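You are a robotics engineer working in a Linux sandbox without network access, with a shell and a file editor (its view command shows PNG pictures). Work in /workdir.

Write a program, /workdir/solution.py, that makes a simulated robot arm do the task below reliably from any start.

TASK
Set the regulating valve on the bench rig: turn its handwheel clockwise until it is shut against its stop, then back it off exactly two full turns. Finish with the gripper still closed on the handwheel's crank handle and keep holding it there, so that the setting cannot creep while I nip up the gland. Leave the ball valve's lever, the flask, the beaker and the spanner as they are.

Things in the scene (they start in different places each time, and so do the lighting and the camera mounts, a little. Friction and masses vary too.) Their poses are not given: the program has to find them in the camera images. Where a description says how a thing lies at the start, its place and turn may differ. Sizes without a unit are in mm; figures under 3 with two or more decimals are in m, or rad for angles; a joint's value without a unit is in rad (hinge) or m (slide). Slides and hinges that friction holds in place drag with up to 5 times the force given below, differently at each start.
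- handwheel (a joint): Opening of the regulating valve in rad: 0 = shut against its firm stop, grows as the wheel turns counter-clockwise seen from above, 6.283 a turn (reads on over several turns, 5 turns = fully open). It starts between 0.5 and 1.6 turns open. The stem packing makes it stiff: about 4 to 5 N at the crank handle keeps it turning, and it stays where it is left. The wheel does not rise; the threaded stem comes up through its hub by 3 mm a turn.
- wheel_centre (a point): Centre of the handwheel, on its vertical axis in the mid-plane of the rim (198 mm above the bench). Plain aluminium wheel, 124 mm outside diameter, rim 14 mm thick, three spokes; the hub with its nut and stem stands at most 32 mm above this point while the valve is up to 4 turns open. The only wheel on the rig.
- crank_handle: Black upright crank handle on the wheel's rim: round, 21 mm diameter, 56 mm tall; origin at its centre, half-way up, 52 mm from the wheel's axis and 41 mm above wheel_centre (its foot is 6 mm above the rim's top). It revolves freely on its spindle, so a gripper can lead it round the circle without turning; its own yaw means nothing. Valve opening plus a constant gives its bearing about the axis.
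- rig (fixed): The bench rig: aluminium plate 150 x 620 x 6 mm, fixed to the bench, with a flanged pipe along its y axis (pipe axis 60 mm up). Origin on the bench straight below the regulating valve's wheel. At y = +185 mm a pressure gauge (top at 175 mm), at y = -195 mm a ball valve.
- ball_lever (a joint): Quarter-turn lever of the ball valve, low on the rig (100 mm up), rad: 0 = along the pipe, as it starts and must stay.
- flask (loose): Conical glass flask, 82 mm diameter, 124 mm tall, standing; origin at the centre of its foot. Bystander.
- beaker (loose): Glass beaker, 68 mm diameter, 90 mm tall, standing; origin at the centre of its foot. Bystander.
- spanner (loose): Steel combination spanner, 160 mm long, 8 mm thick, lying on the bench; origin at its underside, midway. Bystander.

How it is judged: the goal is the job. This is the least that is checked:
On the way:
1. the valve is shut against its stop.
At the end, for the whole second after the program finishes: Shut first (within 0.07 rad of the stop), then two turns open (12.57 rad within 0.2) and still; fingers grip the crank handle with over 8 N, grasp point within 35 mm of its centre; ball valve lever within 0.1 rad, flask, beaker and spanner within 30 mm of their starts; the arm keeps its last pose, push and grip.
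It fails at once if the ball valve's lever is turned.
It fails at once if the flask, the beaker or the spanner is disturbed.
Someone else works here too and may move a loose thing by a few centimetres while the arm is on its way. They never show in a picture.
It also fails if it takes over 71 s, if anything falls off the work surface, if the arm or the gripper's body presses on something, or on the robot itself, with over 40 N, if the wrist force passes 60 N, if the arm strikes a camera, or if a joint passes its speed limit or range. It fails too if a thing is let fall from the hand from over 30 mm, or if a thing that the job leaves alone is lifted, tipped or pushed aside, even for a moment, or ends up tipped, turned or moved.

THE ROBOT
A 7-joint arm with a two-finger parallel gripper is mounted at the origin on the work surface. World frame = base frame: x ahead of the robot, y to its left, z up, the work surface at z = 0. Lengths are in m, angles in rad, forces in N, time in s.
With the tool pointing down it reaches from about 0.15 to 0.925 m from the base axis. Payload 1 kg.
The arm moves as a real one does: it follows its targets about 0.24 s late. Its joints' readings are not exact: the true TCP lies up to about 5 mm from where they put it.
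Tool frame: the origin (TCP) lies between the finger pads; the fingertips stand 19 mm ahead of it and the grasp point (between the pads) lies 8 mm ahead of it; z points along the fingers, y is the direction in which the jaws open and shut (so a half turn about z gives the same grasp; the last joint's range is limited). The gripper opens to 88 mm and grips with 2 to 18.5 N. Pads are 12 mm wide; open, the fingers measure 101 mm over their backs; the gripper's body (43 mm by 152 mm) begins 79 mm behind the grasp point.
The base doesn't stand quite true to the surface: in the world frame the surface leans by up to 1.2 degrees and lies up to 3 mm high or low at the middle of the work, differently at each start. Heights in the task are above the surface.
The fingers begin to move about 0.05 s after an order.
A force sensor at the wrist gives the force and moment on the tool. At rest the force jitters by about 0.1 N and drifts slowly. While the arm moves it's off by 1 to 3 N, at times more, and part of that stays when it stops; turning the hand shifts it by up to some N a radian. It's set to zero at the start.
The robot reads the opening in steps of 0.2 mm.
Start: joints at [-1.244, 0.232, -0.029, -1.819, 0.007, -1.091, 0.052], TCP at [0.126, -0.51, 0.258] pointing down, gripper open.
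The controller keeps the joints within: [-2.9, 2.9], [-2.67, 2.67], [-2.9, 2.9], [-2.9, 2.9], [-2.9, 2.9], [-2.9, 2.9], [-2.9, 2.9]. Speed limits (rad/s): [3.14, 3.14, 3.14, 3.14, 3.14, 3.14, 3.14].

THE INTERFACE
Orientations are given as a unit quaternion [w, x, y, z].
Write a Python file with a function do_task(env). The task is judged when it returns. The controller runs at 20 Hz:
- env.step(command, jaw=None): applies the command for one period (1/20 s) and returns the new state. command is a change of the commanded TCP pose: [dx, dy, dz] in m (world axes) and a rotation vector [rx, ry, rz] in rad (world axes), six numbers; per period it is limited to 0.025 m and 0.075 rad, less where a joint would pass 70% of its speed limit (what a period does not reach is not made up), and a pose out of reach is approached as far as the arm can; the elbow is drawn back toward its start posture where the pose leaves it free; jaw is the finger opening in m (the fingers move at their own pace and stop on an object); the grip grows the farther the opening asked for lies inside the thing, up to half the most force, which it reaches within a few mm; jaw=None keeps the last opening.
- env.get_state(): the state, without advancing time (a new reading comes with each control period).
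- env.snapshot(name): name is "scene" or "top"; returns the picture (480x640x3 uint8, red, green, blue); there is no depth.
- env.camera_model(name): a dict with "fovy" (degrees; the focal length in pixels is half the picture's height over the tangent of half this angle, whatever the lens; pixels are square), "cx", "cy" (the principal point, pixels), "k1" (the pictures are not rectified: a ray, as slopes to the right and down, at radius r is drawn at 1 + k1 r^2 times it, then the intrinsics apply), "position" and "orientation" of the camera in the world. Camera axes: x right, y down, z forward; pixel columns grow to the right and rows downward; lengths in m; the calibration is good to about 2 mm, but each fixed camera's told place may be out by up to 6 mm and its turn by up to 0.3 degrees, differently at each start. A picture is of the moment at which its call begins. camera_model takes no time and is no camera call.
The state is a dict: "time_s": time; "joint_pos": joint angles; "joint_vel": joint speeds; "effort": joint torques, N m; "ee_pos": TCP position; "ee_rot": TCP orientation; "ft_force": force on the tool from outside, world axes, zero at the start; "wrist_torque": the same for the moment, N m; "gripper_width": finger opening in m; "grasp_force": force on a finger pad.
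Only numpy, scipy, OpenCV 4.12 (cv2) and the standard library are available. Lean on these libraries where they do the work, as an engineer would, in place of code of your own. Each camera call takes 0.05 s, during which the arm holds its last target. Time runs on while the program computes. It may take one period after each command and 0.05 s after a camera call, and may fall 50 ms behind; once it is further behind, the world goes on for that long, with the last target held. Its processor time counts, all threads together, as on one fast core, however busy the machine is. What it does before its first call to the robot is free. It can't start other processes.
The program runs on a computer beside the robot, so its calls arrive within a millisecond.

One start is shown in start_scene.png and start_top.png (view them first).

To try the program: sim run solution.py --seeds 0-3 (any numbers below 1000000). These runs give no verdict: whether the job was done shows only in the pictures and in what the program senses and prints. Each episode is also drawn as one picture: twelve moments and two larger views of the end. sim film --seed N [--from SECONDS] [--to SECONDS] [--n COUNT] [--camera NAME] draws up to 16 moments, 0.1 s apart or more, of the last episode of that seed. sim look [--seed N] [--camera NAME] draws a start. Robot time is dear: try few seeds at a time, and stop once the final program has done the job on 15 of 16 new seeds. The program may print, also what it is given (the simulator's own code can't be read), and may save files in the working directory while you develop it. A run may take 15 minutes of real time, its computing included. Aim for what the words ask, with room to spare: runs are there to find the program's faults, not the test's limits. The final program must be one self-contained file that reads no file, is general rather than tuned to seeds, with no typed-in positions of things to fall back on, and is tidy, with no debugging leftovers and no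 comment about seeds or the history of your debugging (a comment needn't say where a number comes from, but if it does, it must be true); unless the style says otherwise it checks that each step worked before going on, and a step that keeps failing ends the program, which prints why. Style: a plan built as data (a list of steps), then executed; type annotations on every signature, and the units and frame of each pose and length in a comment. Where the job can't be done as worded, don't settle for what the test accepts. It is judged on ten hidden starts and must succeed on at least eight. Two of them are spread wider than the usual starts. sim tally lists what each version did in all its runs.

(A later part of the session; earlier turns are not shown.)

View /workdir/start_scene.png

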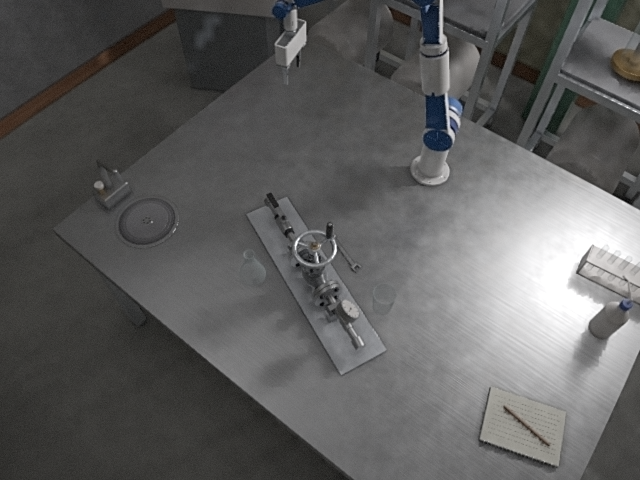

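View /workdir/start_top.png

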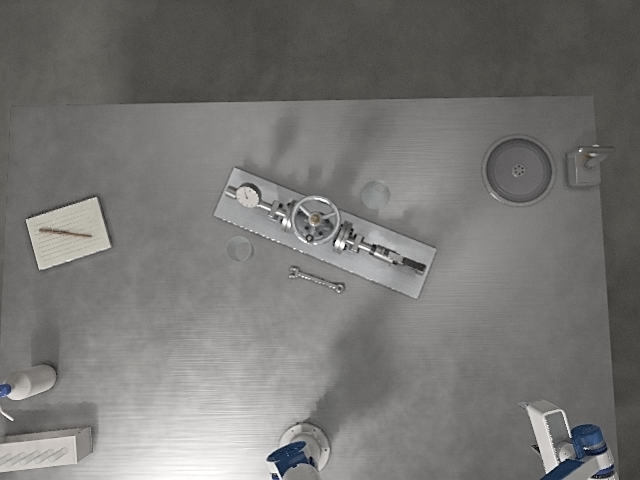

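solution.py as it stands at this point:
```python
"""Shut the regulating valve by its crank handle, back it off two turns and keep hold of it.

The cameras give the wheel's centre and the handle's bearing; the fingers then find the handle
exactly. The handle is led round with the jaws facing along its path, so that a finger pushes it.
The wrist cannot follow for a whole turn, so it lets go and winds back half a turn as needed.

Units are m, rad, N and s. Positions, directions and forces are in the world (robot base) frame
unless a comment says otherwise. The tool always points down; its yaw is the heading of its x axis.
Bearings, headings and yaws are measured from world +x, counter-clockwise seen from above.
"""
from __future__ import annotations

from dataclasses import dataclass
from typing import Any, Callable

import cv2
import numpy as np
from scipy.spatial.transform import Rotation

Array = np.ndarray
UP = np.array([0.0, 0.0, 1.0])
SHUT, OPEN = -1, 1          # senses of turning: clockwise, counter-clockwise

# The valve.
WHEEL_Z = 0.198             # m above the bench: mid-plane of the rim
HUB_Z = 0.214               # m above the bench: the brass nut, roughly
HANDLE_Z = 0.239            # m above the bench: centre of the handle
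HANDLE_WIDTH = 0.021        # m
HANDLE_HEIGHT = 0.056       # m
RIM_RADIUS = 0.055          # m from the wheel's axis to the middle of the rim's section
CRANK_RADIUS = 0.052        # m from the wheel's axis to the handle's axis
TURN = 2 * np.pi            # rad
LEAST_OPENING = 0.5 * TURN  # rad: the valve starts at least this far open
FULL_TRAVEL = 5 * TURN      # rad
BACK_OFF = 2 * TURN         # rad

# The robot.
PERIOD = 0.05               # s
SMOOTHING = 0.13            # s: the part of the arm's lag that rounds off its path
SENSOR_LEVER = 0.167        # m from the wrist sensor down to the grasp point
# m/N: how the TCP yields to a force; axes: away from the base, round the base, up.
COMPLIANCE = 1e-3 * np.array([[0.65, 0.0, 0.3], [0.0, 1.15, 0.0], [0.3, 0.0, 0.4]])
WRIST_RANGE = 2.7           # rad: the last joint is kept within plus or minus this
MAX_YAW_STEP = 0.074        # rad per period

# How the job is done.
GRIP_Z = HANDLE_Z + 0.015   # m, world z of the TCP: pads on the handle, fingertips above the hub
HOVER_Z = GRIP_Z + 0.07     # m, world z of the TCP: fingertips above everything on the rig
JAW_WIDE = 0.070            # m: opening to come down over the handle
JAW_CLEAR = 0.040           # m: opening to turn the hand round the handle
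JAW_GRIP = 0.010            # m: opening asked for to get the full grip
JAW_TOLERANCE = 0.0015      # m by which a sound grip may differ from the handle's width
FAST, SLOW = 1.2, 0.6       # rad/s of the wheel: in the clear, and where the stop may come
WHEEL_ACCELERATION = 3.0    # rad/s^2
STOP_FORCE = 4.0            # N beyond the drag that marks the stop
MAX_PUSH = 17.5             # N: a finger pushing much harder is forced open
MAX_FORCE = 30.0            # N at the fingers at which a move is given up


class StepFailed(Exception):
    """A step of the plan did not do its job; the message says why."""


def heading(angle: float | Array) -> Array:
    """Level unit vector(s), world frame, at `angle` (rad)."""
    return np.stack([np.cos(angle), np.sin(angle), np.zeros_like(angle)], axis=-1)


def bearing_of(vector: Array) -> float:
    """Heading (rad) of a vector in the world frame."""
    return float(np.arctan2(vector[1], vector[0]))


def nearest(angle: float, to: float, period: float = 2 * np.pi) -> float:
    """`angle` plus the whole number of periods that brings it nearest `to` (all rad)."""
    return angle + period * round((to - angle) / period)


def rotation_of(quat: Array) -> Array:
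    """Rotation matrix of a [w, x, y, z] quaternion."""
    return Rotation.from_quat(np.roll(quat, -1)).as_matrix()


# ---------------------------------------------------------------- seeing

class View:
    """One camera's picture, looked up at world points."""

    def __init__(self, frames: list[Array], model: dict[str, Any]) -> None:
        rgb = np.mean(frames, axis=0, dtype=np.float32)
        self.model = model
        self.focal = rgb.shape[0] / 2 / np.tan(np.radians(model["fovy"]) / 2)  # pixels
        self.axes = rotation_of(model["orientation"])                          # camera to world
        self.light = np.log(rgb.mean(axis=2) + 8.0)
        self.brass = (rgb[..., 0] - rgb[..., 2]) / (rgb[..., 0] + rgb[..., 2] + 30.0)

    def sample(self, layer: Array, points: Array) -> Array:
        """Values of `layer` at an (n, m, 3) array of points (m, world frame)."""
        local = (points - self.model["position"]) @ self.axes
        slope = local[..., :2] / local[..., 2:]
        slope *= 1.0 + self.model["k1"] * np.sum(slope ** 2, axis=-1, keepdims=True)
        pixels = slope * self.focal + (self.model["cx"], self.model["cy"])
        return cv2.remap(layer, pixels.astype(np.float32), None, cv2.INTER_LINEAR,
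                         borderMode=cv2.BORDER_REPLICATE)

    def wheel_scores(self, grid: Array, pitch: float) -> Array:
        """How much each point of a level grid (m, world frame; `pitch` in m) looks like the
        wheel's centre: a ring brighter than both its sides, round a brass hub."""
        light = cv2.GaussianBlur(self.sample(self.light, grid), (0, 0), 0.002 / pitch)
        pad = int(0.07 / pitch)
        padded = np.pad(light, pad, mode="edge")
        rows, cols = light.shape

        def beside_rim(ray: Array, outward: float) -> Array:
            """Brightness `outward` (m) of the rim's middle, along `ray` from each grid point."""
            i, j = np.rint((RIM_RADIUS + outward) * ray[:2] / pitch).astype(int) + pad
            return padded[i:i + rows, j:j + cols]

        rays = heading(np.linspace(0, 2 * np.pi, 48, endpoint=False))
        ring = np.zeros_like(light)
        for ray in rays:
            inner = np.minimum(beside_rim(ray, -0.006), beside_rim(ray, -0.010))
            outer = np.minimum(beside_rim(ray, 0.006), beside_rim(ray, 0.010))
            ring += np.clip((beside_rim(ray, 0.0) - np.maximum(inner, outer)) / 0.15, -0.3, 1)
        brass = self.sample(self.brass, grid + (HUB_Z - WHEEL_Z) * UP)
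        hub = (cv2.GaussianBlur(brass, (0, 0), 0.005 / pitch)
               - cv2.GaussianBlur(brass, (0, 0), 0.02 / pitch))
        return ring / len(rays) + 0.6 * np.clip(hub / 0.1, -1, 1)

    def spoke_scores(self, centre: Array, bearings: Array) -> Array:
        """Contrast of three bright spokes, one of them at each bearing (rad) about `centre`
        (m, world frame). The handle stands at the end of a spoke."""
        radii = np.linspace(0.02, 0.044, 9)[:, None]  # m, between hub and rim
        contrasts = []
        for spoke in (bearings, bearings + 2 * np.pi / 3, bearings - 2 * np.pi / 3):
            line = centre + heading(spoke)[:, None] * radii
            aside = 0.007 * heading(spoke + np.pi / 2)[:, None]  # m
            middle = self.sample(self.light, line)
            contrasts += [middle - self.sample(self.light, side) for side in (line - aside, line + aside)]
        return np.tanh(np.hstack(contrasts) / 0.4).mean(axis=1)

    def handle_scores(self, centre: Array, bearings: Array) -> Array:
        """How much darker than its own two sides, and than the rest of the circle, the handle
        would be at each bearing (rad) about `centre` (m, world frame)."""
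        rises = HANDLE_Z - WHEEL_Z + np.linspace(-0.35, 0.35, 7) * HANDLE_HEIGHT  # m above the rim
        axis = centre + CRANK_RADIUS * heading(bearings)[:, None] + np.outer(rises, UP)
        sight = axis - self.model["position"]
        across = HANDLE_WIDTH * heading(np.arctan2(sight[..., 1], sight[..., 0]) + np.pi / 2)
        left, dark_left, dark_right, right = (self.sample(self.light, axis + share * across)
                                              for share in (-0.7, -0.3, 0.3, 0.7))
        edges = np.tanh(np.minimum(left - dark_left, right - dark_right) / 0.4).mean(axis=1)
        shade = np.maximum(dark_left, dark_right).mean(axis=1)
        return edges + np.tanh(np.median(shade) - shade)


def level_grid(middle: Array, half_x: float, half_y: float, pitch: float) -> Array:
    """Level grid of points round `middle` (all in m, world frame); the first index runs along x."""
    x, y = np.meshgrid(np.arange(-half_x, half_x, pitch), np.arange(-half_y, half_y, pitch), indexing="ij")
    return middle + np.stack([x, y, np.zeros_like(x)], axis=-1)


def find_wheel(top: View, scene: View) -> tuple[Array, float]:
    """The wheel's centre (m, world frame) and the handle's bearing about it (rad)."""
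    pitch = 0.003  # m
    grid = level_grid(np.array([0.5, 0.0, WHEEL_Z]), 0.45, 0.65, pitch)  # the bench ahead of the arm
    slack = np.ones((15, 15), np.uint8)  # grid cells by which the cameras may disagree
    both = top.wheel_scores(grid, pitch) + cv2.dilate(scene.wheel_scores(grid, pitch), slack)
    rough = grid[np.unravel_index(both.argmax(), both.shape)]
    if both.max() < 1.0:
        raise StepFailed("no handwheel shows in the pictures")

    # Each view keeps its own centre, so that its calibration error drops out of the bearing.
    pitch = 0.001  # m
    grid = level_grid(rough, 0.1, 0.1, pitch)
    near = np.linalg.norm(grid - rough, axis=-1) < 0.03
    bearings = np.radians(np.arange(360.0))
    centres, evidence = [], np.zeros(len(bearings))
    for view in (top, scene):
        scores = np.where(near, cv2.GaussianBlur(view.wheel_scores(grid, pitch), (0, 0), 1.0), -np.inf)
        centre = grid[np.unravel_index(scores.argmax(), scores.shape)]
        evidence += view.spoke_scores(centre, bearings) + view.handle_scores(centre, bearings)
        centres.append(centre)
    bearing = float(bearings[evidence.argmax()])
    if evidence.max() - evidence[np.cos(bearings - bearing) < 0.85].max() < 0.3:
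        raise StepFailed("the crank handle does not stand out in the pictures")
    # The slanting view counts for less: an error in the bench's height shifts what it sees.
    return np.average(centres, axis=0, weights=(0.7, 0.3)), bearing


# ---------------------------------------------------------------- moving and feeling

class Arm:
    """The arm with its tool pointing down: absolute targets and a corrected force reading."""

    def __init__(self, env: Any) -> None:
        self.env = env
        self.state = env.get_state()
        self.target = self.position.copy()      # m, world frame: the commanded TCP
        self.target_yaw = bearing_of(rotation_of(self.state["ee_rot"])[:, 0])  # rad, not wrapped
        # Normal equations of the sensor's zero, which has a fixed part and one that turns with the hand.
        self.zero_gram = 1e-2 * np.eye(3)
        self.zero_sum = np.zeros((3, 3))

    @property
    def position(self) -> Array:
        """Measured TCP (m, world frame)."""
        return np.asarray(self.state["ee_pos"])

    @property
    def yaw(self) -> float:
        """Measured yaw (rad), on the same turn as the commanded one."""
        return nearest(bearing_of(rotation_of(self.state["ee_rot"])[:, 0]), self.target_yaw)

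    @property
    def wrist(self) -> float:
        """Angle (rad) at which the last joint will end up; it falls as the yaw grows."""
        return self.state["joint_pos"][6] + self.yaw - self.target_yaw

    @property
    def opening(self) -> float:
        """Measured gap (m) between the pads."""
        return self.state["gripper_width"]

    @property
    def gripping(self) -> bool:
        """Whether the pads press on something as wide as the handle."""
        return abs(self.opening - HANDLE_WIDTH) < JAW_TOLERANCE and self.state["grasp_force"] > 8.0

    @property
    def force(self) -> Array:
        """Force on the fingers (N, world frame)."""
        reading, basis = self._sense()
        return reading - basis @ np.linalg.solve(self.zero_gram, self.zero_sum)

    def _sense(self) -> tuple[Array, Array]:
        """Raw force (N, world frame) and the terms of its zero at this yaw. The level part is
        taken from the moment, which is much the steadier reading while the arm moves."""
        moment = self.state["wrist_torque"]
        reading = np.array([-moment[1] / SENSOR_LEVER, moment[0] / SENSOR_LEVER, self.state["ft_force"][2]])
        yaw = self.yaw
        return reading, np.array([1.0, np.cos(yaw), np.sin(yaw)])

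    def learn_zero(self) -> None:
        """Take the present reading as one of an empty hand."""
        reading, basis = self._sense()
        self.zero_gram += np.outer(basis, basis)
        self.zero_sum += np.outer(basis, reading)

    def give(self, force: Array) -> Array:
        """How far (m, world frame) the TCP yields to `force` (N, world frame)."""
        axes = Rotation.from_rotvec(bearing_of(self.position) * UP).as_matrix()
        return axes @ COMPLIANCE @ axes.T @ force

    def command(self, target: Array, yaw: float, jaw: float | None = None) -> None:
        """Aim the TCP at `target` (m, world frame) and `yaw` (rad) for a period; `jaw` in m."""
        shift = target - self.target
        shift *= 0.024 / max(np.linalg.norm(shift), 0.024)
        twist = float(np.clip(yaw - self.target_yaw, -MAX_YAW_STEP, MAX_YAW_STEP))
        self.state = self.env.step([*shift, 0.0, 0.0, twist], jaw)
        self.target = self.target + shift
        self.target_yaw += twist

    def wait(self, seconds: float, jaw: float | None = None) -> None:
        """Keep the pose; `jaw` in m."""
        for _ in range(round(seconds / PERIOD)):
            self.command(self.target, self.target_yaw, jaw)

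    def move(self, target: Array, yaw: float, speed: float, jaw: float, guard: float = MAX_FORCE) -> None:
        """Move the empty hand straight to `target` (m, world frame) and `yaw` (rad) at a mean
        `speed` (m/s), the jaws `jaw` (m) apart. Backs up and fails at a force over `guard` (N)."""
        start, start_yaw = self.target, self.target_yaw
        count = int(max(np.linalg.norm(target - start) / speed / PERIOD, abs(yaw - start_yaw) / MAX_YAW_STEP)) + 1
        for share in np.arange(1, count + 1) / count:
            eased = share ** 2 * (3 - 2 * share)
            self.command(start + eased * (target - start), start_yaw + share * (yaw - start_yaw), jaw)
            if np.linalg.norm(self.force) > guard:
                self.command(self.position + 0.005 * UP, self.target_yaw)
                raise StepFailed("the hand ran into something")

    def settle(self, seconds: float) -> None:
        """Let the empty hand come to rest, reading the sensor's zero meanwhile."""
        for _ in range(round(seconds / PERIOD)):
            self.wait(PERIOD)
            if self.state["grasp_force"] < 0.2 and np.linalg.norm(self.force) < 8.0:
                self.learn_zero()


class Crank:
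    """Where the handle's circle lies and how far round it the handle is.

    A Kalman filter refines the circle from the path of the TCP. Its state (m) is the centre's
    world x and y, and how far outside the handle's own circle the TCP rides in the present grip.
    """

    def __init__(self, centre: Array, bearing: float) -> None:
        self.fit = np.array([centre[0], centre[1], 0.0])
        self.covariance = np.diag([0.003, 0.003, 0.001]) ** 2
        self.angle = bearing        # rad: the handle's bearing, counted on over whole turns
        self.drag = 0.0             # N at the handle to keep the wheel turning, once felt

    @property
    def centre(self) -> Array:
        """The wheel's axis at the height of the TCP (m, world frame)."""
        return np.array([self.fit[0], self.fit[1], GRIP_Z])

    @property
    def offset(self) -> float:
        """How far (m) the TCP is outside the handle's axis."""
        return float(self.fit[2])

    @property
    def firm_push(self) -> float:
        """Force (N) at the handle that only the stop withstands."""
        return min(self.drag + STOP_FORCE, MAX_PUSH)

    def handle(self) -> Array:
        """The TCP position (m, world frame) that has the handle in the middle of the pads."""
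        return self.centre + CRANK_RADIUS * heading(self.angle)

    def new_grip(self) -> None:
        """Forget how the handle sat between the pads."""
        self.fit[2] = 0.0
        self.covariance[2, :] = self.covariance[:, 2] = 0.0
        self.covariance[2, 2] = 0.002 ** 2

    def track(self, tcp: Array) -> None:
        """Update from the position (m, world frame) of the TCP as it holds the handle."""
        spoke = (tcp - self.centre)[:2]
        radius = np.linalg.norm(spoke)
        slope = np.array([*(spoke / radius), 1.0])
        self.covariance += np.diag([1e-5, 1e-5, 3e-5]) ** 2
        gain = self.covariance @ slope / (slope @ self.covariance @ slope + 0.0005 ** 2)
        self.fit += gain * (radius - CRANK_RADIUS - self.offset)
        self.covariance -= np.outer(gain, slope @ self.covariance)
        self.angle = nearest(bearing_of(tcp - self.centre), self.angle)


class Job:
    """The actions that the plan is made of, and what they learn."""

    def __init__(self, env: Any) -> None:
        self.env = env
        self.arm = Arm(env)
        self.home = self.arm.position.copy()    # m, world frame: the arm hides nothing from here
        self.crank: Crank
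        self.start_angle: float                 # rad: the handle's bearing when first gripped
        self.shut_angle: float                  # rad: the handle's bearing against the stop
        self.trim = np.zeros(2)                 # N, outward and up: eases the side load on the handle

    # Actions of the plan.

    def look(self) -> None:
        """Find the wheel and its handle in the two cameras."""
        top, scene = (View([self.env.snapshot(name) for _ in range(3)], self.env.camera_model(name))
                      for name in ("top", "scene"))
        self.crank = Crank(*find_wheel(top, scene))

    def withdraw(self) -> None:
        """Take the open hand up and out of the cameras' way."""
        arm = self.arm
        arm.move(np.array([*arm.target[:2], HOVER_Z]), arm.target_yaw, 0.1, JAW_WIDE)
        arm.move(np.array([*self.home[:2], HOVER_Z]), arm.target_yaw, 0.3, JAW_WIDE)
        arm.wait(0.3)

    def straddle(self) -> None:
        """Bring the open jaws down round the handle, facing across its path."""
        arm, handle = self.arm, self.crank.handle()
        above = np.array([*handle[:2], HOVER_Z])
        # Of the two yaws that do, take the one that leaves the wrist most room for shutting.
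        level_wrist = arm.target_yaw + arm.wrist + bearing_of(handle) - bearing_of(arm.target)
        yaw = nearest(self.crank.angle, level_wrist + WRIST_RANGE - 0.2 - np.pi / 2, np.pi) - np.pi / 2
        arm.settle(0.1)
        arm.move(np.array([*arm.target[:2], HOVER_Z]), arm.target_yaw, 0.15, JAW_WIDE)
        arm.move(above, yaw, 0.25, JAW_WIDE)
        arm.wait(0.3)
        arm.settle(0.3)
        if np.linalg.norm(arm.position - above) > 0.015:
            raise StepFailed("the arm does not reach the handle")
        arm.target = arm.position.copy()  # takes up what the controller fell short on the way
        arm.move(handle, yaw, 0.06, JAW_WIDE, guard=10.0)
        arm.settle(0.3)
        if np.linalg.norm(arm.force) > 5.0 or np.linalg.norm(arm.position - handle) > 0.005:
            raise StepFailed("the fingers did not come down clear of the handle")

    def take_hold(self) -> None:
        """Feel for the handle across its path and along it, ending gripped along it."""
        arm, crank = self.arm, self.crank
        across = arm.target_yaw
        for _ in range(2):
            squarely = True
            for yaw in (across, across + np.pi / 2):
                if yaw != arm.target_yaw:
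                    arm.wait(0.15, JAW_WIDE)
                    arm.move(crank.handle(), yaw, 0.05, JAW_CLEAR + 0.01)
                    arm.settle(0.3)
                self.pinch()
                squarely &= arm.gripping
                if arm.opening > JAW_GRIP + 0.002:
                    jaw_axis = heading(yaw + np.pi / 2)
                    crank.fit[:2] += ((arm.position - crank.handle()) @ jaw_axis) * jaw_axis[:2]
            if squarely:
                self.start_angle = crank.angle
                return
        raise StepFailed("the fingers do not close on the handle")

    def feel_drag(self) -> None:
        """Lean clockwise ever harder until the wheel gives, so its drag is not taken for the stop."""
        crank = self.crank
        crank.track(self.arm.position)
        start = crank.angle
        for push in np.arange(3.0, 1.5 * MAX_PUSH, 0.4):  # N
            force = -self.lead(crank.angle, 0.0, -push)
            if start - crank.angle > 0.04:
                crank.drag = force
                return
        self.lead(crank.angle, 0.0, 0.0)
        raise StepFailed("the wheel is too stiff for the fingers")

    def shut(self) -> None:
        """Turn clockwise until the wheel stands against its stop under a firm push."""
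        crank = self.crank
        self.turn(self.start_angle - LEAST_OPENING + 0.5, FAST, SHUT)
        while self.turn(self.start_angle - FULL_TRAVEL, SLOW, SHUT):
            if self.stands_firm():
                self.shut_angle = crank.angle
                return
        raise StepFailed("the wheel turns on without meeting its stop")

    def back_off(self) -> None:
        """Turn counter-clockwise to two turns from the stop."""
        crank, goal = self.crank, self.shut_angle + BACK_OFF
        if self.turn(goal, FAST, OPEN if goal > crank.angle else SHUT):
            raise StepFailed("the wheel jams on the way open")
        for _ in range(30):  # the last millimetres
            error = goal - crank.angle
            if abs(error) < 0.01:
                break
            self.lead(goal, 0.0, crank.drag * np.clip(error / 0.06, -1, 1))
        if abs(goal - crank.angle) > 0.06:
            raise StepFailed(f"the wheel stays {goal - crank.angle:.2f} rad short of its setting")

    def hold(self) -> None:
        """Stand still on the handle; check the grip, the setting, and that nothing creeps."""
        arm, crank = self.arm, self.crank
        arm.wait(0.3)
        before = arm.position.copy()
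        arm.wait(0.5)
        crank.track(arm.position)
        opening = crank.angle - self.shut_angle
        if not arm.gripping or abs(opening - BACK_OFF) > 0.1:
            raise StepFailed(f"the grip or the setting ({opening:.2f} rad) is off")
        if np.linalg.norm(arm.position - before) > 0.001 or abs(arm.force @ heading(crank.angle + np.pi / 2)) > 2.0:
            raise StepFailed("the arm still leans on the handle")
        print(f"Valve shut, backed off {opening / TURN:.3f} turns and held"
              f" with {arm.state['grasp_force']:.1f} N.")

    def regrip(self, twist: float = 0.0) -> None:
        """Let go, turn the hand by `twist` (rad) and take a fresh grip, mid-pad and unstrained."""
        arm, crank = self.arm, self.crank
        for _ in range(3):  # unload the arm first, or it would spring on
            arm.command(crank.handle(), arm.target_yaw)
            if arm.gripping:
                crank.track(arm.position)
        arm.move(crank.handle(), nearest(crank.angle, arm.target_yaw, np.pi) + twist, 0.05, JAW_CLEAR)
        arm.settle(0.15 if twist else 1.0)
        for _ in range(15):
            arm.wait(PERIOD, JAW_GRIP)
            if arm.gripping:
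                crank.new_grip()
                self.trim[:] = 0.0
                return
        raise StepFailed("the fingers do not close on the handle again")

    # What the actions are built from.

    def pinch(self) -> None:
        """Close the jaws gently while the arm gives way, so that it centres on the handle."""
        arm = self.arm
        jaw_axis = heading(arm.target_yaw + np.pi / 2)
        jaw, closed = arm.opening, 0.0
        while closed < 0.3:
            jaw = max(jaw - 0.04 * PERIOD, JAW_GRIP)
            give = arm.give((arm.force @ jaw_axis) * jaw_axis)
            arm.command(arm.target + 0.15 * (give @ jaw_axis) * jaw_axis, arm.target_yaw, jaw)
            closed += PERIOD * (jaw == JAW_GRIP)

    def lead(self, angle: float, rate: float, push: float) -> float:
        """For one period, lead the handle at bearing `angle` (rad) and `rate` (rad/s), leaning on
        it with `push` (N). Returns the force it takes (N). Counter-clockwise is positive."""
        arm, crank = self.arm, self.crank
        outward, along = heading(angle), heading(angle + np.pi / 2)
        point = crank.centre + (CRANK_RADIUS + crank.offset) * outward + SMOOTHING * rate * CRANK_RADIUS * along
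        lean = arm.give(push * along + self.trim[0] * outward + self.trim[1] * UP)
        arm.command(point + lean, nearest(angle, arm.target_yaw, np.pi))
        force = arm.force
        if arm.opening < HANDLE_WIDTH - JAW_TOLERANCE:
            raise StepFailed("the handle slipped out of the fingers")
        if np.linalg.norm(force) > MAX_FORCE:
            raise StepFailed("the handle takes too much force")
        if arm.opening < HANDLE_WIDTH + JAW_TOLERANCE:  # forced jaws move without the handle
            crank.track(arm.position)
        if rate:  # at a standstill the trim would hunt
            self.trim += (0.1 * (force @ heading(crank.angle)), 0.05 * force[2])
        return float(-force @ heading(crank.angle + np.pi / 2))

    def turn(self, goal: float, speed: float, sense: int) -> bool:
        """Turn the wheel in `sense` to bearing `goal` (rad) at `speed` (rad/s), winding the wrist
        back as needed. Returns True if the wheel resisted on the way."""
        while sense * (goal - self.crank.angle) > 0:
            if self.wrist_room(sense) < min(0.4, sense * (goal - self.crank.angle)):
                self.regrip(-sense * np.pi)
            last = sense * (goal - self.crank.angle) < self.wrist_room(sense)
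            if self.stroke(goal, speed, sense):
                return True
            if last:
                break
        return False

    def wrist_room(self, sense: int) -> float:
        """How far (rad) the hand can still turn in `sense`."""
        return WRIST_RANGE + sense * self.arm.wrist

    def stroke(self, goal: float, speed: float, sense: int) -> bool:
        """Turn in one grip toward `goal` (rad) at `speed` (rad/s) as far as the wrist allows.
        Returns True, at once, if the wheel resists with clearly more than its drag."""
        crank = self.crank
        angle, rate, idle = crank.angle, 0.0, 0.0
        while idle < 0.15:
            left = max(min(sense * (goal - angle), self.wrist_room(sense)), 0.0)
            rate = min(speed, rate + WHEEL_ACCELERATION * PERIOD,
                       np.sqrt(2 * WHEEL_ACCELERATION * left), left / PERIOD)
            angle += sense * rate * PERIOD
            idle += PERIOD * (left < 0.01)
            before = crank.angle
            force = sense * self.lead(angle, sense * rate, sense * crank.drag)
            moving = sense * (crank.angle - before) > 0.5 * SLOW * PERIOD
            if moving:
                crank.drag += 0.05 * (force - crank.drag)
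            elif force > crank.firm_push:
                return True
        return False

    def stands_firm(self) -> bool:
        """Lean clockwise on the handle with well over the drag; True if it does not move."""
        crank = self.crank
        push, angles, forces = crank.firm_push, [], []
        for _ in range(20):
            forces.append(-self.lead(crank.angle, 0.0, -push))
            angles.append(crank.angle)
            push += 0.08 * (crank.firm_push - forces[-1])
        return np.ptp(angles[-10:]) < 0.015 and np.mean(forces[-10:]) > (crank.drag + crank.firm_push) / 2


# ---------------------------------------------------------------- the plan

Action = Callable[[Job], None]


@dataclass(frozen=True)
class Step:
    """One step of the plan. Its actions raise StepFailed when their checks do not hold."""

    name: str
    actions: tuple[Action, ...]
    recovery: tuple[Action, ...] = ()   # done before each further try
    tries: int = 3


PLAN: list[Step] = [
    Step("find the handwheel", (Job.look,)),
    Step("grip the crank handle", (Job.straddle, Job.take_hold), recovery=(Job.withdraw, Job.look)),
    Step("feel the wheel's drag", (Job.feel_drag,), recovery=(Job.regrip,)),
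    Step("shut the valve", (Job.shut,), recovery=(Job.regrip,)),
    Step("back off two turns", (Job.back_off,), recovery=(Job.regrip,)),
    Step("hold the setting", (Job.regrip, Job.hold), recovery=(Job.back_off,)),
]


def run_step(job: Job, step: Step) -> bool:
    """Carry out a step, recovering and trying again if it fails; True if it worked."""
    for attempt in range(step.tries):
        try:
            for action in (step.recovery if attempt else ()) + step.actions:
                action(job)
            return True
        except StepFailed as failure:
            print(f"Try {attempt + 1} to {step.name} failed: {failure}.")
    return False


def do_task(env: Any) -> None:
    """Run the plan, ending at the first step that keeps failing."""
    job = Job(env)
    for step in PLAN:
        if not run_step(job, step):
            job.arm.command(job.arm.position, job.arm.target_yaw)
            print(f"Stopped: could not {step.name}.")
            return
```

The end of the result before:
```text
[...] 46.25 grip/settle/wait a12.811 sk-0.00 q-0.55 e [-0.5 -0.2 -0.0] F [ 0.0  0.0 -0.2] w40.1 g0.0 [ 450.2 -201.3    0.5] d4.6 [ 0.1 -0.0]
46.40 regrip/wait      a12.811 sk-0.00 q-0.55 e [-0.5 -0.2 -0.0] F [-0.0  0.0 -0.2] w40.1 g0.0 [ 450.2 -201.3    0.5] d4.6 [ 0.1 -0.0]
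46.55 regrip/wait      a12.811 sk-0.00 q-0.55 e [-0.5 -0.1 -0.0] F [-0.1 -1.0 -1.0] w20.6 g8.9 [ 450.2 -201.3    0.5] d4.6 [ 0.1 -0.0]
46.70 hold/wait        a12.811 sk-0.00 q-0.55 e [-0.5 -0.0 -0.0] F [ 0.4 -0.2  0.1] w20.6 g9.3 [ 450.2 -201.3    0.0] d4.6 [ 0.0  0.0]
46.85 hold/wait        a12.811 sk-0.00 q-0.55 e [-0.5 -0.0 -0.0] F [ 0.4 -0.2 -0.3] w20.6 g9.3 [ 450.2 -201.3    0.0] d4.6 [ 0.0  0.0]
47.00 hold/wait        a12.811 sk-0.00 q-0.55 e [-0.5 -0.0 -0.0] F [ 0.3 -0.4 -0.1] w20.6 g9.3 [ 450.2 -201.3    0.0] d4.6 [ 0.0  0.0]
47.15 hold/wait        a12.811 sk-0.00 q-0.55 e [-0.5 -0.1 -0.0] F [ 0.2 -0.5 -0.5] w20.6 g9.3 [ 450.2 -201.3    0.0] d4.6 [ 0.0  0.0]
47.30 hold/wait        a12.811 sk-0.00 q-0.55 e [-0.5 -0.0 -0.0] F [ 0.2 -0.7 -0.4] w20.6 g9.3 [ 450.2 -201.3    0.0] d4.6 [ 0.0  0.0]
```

```bash
cd /workdir; python3 - <<'E'
s=open('solution.py').read()
def rep(a,b):
    global s
    assert s.count(a)==1,a
    s=s.replace(a,b)
rep('''        self.crank: Crank
''','''        self.home_yaw = self.arm.target_yaw     # rad
        self.crank: Crank
''')
rep('''        arm.move(np.array([*arm.target[:2], HOVER_Z]), arm.target_yaw, 0.1, JAW_WIDE)
        arm.move(np.array([*self.home[:2], HOVER_Z]), arm.target_yaw, 0.3, JAW_WIDE)
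        arm.wait(0.3)
''','''        arm.move(np.array([*arm.target[:2], HOVER_Z]), arm.target_yaw, 0.1, JAW_WIDE)
        arm.travel(np.array([*self.home[:2], HOVER_Z]), self.home_yaw)
''')
rep('''        arm.move(above, yaw, 0.25, JAW_WIDE)
        arm.wait(0.3)
        arm.settle(0.3)
        if np.linalg.norm(arm.position - above) > 0.015:
            raise StepFailed("the arm does not reach the handle")
        arm.target = arm.position.copy()  # takes up what the controller fell short on the way
''','''        arm.travel(np.array([*handle[:2], HOVER_Z]), yaw)
''')
rep('''        above = np.array([*handle[:2], HOVER_Z])
''','')
rep('''    def settle(self''','''    def travel(self, target: Array, yaw: float) -> None:
        """Take the open hand through free space to rest at `target` (m, world frame) and `yaw` (rad)."""
        for _ in range(2):
            self.move(target, yaw, 0.25, JAW_WIDE)
            self.wait(0.3)
            self.settle(0.3)
            self.target = self.position.copy()  # the controller does not make up what it fell short
            if np.linalg.norm(self.position - target) < 0.01:
                return
        raise StepFailed("the arm does not get where it is sent")

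    def settle(self''')
a=s.index('    def take_hold');b=s.index('    def feel_drag')
s=s[:a]+'''    def take_hold(self) -> None:
        """Feel for the handle across its path and then along it, and keep that grip."""
        across = self.arm.target_yaw
        for _ in range(2):
            centred = self.pinch(across)
            if self.pinch(across + np.pi / 2) and centred and self.arm.gripping:
                self.start_angle = self.crank.angle
                return
        raise StepFailed("the fingers do not close on the handle")

'''+s[b:]
a=s.index('    def pinch');b=s.index('    def lead')
s=s[:a]+'''    def pinch(self, yaw: float) -> bool:
        """Close the jaws gently at `yaw` (rad) while the arm gives way, so that it centres on the
        handle, and correct the circle by that much. False if the jaws meet nothing."""
        arm, crank = self.arm, self.crank
        if abs(yaw - arm.target_yaw) > 0.01:
            arm.wait(0.15, JAW_FEEL)
            arm.move(crank.handle(), yaw, 0.05, JAW_FEEL)
            arm.settle(0.3)
        jaw_axis = heading(yaw + np.pi / 2)
        for jaw in [*np.arange(arm.opening, JAW_GRIP, -0.002), *[JAW_GRIP] * 5]:
            give = arm.give((arm.force @ jaw_axis) * jaw_axis)
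            arm.command(arm.target + 0.15 * (give @ jaw_axis) * jaw_axis, yaw, jaw)
        if arm.opening < JAW_GRIP + 0.004:
            return False
        crank.fit[:2] += ((arm.position - crank.handle()) @ jaw_axis) * jaw_axis[:2]
        return True

'''+s[b:]
rep('''JAW_CLEAR = 0.040           # m: opening to turn the hand round the handle
''','''JAW_FEEL = 0.056            # m: opening to turn the hand round the handle while feeling for it
JAW_CLEAR = 0.040           # m: the same once its place is known
''')
rep('''        for _ in range(15):
            arm.wait(PERIOD, JAW_GRIP)
            if arm.gripping:
''','''        free = arm.position.copy()
        for _ in range(15):
            arm.wait(PERIOD, JAW_GRIP)
            if arm.gripping:
                arm.command(arm.target + arm.position - free, arm.target_yaw)  # stay where the grip drew it
''')
rep('''        arm.wait(0.3)
        before = arm.position.copy()
        arm.wait(0.5)''','''        arm.wait(0.2)
        before = arm.position.copy()
        arm.wait(0.4)''')
rep("np.pi / 2)) > 2.0:","np.pi / 2)) > 2.5:")
open('solution.py','w').write(s)
d=open('dbg.txt').read()
d=d.replace("    try:_do(env)\n","    try:_do(env);J[0].arm.wait(1.0)\n")
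d=d.replace("'Fend',L[-1]['F'].round(1)","'Ft_end %.1f'%max(abs(l['F']@heading(l['ang']+1.5708)) for l in L[-20:]),'move %.2f'%(1e3*np.linalg.norm(L[-1]['ee_pos']-L[-20]['ee_pos'])),'g %.1f'%min(l['grasp_force'] for l in L[-20:])")
open('dbg.txt','w').write(d)
E
cat solution.py dbg.txt > t.py
cat t.py - > fa.py <<'E'
_ld=Job.lead;N=[0]
def lead(self,a,r,p):
    N[0]+=1
    if N[0]==170:   # drop the handle mid-stroke
        arm=self.arm;t=arm.target.copy()
        for _ in range(10):arm.command(self.crank.handle()+0.025*heading(self.crank.angle),arm.target_yaw,0.03)
        arm.wait(0.4,JAW_GRIP)
    return _ld(self,a,r,p)
Job.lead=lead
E
cat t.py - > fb.py <<'E'
_fw=find_wheel;N=[0]
def find_wheel(a,b):
    c,be=_fw(a,b);N[0]+=1;return c,be+(2.1 if N[0]==1 else 0)
E
sim run fa.py --seeds 3; sim run fb.py --seeds 5
```

```text
seed 3: ran (51.85 s, 0.1 s of it while the program computed)
  peaks (forces smoothed over 0.04 s; joint_speed as a share of its limit): {'wrist_N': 17.41, 'joint_speed': 0.46}
  printed:
    Try 1 to back off two turns failed: the handle slipped out of the fingers.
    Try 1 to hold the setting failed: the arm still leans on the handle.
    Try 2 to hold the setting failed: the arm still leans on the handle.
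    Try 3 to hold the setting failed: the arm still leans on the handle.
    Stopped: could not hold the setting.
    0.40940 vis err [ 2.2 -0.1] c [ 0.452 -0.2  ] drag 4.4 turns 0.64 Fr max 7.0 Fz 10.1 off 1.1 w 0.009976 0.029928 q7 2.69 Ft_end 4.5 move 0.62 g 9.2 tgrip 10.3 firm 1
seed 3 drawn, picture: /workdir/pics/film_31_3.png
1 run
seed 5: ran (66.16 s, 0.26 s of it while the program computed)
  peaks (forces smoothed over 0.04 s; joint_speed as a share of its limit): {'wrist_N': 12.25, 'joint_speed': 0.46}
  printed:
    Try 1 to grip the crank handle failed: the fingers do not close on the handle.
    Valve shut, backed off 1.997 turns and held with 9.2 N.
    0.42152 vis err [-2.1  1.5] c [0.485 0.101] drag 4.8 turns 0.60 Fr max 6.6 Fz 5.6 off 1.3 w 0.020812 0.020812 q7 2.69 Ft_end 0.1 move 0.01 g 9.2 tgrip 31.6 firm 1
seed 5 drawn, picture: /workdir/pics/film_32_5.png
1 run
```

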